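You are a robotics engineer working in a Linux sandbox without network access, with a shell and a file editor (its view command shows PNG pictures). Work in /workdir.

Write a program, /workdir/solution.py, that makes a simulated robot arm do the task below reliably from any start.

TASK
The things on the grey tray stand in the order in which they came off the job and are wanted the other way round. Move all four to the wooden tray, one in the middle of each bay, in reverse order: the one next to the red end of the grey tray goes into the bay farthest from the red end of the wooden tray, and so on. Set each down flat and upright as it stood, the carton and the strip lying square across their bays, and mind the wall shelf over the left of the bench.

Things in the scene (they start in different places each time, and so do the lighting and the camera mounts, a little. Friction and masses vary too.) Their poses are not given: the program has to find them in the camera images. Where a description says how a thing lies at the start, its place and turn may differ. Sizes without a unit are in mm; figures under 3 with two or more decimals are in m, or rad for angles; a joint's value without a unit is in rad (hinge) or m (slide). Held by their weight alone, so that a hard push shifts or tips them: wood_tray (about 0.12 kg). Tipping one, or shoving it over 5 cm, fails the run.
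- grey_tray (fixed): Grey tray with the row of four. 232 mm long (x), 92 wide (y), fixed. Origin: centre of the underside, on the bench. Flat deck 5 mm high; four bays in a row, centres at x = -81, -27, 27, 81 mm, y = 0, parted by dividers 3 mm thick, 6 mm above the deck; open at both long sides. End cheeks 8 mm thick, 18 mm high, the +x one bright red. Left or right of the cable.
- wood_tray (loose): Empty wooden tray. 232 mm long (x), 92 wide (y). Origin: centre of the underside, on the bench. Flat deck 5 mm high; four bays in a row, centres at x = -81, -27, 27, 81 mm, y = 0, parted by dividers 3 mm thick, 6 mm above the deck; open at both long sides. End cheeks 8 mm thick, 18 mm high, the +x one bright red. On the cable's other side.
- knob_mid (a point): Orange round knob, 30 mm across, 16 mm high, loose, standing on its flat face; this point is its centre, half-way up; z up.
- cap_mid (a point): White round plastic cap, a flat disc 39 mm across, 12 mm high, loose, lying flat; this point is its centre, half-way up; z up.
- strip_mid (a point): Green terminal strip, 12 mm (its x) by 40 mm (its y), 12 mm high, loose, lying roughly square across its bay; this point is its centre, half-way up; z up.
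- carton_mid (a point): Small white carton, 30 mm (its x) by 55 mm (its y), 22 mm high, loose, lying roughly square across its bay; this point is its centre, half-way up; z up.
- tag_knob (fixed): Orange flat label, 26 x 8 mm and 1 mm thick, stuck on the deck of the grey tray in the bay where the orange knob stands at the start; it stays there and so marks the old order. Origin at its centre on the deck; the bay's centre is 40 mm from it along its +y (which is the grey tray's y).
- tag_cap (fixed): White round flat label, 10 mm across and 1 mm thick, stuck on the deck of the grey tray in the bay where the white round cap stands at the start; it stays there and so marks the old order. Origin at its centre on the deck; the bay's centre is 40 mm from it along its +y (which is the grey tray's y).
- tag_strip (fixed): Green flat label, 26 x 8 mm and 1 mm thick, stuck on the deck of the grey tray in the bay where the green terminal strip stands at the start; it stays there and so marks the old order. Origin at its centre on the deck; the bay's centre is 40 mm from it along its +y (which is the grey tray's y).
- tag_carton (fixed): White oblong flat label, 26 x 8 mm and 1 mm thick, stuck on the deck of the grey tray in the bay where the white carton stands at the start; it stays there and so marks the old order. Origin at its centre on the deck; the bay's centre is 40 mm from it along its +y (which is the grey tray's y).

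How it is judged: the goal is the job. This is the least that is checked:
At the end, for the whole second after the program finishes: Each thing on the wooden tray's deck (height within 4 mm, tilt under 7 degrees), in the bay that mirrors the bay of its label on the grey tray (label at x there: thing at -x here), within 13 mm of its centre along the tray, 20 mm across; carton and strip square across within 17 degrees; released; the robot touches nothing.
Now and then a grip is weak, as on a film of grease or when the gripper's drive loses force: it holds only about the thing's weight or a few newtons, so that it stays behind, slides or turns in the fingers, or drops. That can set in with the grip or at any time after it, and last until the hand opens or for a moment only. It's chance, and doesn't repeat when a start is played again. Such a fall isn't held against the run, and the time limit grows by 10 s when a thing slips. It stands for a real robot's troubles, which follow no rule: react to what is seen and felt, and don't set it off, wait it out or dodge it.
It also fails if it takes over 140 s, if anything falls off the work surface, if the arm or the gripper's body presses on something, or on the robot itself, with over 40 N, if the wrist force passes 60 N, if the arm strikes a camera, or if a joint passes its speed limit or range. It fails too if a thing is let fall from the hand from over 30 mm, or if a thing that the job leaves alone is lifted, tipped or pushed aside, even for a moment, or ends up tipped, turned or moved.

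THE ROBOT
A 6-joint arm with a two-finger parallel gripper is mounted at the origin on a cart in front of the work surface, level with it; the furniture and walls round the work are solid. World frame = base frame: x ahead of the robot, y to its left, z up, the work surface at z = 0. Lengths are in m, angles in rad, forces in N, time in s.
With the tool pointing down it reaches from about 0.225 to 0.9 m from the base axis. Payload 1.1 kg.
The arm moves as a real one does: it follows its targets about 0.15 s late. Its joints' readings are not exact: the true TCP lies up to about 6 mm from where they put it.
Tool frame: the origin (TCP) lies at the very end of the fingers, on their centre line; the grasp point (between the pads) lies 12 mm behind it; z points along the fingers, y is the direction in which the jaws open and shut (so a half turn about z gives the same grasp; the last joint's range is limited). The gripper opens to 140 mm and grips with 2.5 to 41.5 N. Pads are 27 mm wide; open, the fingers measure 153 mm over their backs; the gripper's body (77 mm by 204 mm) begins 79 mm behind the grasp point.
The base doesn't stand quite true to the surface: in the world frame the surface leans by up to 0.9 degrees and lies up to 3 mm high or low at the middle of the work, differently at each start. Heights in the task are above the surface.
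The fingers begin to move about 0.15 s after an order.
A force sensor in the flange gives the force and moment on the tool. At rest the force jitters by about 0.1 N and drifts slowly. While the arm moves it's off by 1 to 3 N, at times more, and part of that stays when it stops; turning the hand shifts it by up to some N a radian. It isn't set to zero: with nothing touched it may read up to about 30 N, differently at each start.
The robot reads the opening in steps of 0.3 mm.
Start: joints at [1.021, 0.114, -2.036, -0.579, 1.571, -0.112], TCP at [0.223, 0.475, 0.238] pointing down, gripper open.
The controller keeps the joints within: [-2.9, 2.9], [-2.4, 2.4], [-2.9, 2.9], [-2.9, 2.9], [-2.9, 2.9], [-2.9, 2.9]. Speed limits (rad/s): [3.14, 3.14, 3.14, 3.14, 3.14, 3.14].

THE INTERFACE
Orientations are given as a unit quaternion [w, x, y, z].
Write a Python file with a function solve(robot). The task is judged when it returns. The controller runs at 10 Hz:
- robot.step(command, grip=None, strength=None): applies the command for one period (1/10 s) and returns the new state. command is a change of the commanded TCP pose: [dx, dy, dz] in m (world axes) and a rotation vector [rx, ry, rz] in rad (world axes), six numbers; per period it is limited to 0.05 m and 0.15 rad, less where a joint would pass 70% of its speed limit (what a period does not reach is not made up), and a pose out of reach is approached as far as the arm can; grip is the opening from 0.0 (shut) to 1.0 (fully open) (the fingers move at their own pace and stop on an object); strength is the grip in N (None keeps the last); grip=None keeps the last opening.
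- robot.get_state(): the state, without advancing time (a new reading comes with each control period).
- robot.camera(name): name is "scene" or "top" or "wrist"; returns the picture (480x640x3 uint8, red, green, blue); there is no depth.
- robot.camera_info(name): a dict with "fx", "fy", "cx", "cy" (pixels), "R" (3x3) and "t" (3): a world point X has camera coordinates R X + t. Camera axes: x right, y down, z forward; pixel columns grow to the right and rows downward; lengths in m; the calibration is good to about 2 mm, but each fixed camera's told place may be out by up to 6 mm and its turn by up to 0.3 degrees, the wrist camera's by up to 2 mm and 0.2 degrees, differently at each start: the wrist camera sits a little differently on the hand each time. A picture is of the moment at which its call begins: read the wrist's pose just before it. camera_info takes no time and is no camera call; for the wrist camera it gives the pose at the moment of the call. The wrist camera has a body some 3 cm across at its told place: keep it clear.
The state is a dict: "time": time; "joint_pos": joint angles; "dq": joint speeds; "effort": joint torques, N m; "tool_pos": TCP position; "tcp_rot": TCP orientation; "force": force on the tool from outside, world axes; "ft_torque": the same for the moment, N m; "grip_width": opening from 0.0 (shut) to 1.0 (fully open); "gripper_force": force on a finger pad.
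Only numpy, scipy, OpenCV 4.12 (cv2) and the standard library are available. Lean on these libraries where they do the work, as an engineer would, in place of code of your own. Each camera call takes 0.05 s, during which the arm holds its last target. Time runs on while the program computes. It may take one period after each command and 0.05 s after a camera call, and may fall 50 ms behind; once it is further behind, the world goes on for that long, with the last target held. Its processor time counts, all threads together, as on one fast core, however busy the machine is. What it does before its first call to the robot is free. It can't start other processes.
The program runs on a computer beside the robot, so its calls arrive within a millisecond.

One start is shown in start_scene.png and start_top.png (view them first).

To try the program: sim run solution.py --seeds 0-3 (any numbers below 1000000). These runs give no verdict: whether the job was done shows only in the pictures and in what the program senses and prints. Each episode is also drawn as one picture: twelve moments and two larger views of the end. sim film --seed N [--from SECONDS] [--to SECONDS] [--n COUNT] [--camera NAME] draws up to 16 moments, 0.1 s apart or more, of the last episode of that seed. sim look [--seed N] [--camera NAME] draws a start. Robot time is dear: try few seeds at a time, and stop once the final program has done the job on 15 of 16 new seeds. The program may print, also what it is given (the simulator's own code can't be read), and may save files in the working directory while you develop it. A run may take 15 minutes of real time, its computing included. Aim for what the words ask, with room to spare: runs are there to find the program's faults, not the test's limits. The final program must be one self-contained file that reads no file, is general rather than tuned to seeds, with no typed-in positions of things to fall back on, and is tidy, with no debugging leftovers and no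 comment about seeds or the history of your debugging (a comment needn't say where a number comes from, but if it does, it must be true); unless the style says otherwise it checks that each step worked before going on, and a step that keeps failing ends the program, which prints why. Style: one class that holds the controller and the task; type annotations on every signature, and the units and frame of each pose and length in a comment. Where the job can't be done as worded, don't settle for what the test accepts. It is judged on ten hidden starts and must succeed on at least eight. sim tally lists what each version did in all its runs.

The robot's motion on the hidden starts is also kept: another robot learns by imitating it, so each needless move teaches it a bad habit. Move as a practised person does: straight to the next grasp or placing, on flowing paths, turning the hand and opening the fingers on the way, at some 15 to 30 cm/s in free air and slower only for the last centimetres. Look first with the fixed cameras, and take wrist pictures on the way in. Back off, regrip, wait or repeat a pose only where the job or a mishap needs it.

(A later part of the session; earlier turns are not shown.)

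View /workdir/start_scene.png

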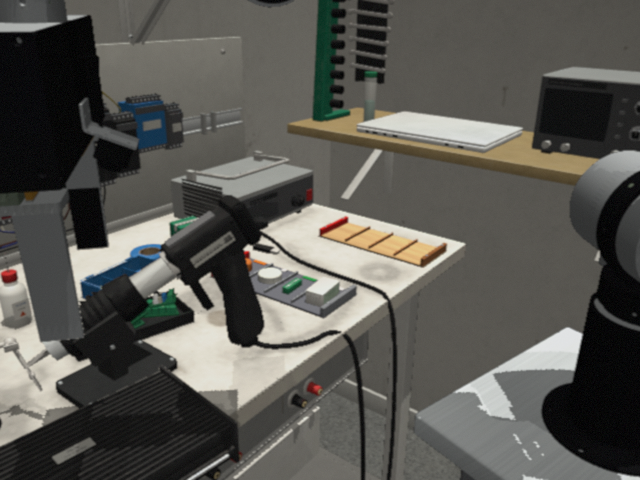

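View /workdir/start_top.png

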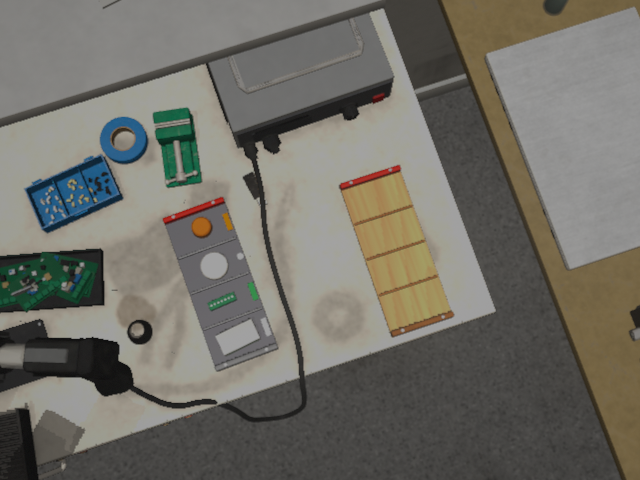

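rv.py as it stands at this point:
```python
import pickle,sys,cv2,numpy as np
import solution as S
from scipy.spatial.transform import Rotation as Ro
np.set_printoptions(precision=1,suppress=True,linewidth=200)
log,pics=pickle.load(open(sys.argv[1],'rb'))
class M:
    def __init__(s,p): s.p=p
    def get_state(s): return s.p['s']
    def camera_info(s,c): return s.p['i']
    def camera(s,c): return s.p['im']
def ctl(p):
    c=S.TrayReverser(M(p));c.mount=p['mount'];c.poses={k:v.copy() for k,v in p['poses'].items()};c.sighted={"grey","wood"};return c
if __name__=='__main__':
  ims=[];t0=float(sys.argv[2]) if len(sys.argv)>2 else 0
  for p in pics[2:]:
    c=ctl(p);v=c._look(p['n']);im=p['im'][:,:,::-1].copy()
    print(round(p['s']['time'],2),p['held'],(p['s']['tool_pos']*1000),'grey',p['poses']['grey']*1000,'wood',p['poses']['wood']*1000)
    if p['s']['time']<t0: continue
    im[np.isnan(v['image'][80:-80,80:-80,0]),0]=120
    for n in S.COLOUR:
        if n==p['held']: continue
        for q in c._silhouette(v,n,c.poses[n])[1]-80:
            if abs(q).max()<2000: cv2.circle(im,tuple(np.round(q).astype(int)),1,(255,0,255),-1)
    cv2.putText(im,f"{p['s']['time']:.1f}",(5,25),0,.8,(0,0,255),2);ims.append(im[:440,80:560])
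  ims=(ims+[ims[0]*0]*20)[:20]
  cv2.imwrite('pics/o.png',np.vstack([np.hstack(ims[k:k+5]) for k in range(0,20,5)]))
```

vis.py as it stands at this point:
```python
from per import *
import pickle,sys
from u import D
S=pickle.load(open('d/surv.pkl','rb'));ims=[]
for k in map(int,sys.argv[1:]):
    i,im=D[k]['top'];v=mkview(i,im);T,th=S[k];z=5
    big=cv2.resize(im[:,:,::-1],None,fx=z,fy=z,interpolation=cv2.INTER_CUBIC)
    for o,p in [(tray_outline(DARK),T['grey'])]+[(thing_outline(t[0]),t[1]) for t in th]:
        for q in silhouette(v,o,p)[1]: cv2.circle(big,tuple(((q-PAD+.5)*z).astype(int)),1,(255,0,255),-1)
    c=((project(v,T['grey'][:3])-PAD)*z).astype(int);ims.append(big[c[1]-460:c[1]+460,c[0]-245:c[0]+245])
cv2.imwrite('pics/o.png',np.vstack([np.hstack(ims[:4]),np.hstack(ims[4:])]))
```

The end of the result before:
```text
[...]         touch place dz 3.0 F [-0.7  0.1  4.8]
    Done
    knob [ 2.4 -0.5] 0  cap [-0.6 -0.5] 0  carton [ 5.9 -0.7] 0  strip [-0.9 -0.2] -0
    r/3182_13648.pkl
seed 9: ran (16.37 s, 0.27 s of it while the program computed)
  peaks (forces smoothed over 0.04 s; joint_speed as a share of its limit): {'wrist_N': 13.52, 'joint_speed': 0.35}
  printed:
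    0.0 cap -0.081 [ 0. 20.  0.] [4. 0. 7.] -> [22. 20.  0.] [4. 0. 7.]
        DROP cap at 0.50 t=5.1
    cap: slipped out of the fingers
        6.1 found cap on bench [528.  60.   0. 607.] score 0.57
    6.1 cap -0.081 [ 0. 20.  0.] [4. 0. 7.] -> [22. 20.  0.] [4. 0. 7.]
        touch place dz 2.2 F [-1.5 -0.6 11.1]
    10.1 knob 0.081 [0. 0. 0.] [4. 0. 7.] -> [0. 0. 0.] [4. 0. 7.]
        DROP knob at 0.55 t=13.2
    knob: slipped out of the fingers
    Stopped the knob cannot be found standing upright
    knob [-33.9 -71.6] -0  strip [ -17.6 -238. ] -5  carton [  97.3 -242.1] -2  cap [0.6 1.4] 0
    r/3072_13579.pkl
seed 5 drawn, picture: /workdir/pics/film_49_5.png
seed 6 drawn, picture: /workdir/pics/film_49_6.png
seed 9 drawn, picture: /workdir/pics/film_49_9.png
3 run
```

```bash
cd /workdir; cat > crop.py <<'E'
from rv import *
ts=[float(a) for a in sys.argv[2:]];ims=[]
for t in ts:
    p=min(pics,key=lambda p:abs(p['s']['time']-t));im=p['im'][:,:,::-1].copy();cv2.putText(im,f"{p['s']['time']:.1f}",(5,25),0,.8,(0,0,255),2);ims.append(im)
np.save('d/row.npy',np.hstack((ims+[ims[0]*0]*3)[:3]))
E
python3 crop.py r/2963_13581.pkl 13.5 16.5 33; cp d/row.npy d/r1.npy; python3 crop.py r/3072_13579.pkl 6 14.1 15; cp d/row.npy d/r2.npy;  python3 crop.py r/3182_13648.pkl 5.5 24 31.8; python3 -c "
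import numpy as np,cv2
cv2.imwrite('pics/o.png',np.vstack([np.load(f'd/{n}.npy') for n in ('r1','r2','row')]))
import pickle
np.set_printoptions(precision=1,suppress=True,linewidth=200)
log,p=pickle.load(open('r/3182_13648.pkl','rb'))
F=np.array([np.linalg.norm(l['force']-l['ff']) for l in log]);k=F.argmax()
for l in log[k-6:k+6]: print(round(l['time'],1),l['tool_pos']*1000,l['force']-l['ff'],round(l['grip_width']*140,1),round(l['gripper_force']),l['held'])
"
```

View /workdir/pics/o.png

```text
33.0 [502.6  49.4  29.6] [-0.6  0.8  0.3] 53.1 0 None
33.1 [501.8  49.7  20.9] [-0.3 -0.3 -0.2] 53.1 0 None
33.2 [501.8  49.6  15.8] [-0.5 -0.2  0.2] 53.1 0 None
33.3 [502.   49.6  13. ] [-0.  -0.2  0.2] 53.1 0 None
33.4 [502.1  49.6  11. ] [ 0.1 -0.2  0.3] 53.1 0 None
33.5 [502.3  49.6  10.4] [-10.5  -1.5  22.9] 53.1 11 None
33.6 [501.2  51.5  10. ] [-28.5   5.8  46.2] 48.5 23 None
33.7 [502.   50.   10.4] [-7.1 -0.3 10.3] 38.3 22 None
33.8 [502.2  50.   10.3] [-12.1  -2.   27. ] 38.3 27 None
33.9 [502.2  50.1  10.4] [-3.5 -0.7 10. ] 38.3 23 cap
34.0 [500.7  49.9  12.1] [ 1.3 -1.1 -2.3] 38.3 20 cap
34.1 [500.3  49.5  22. ] [ 0.3  1.6 -1.5] 38.3 20 cap
```

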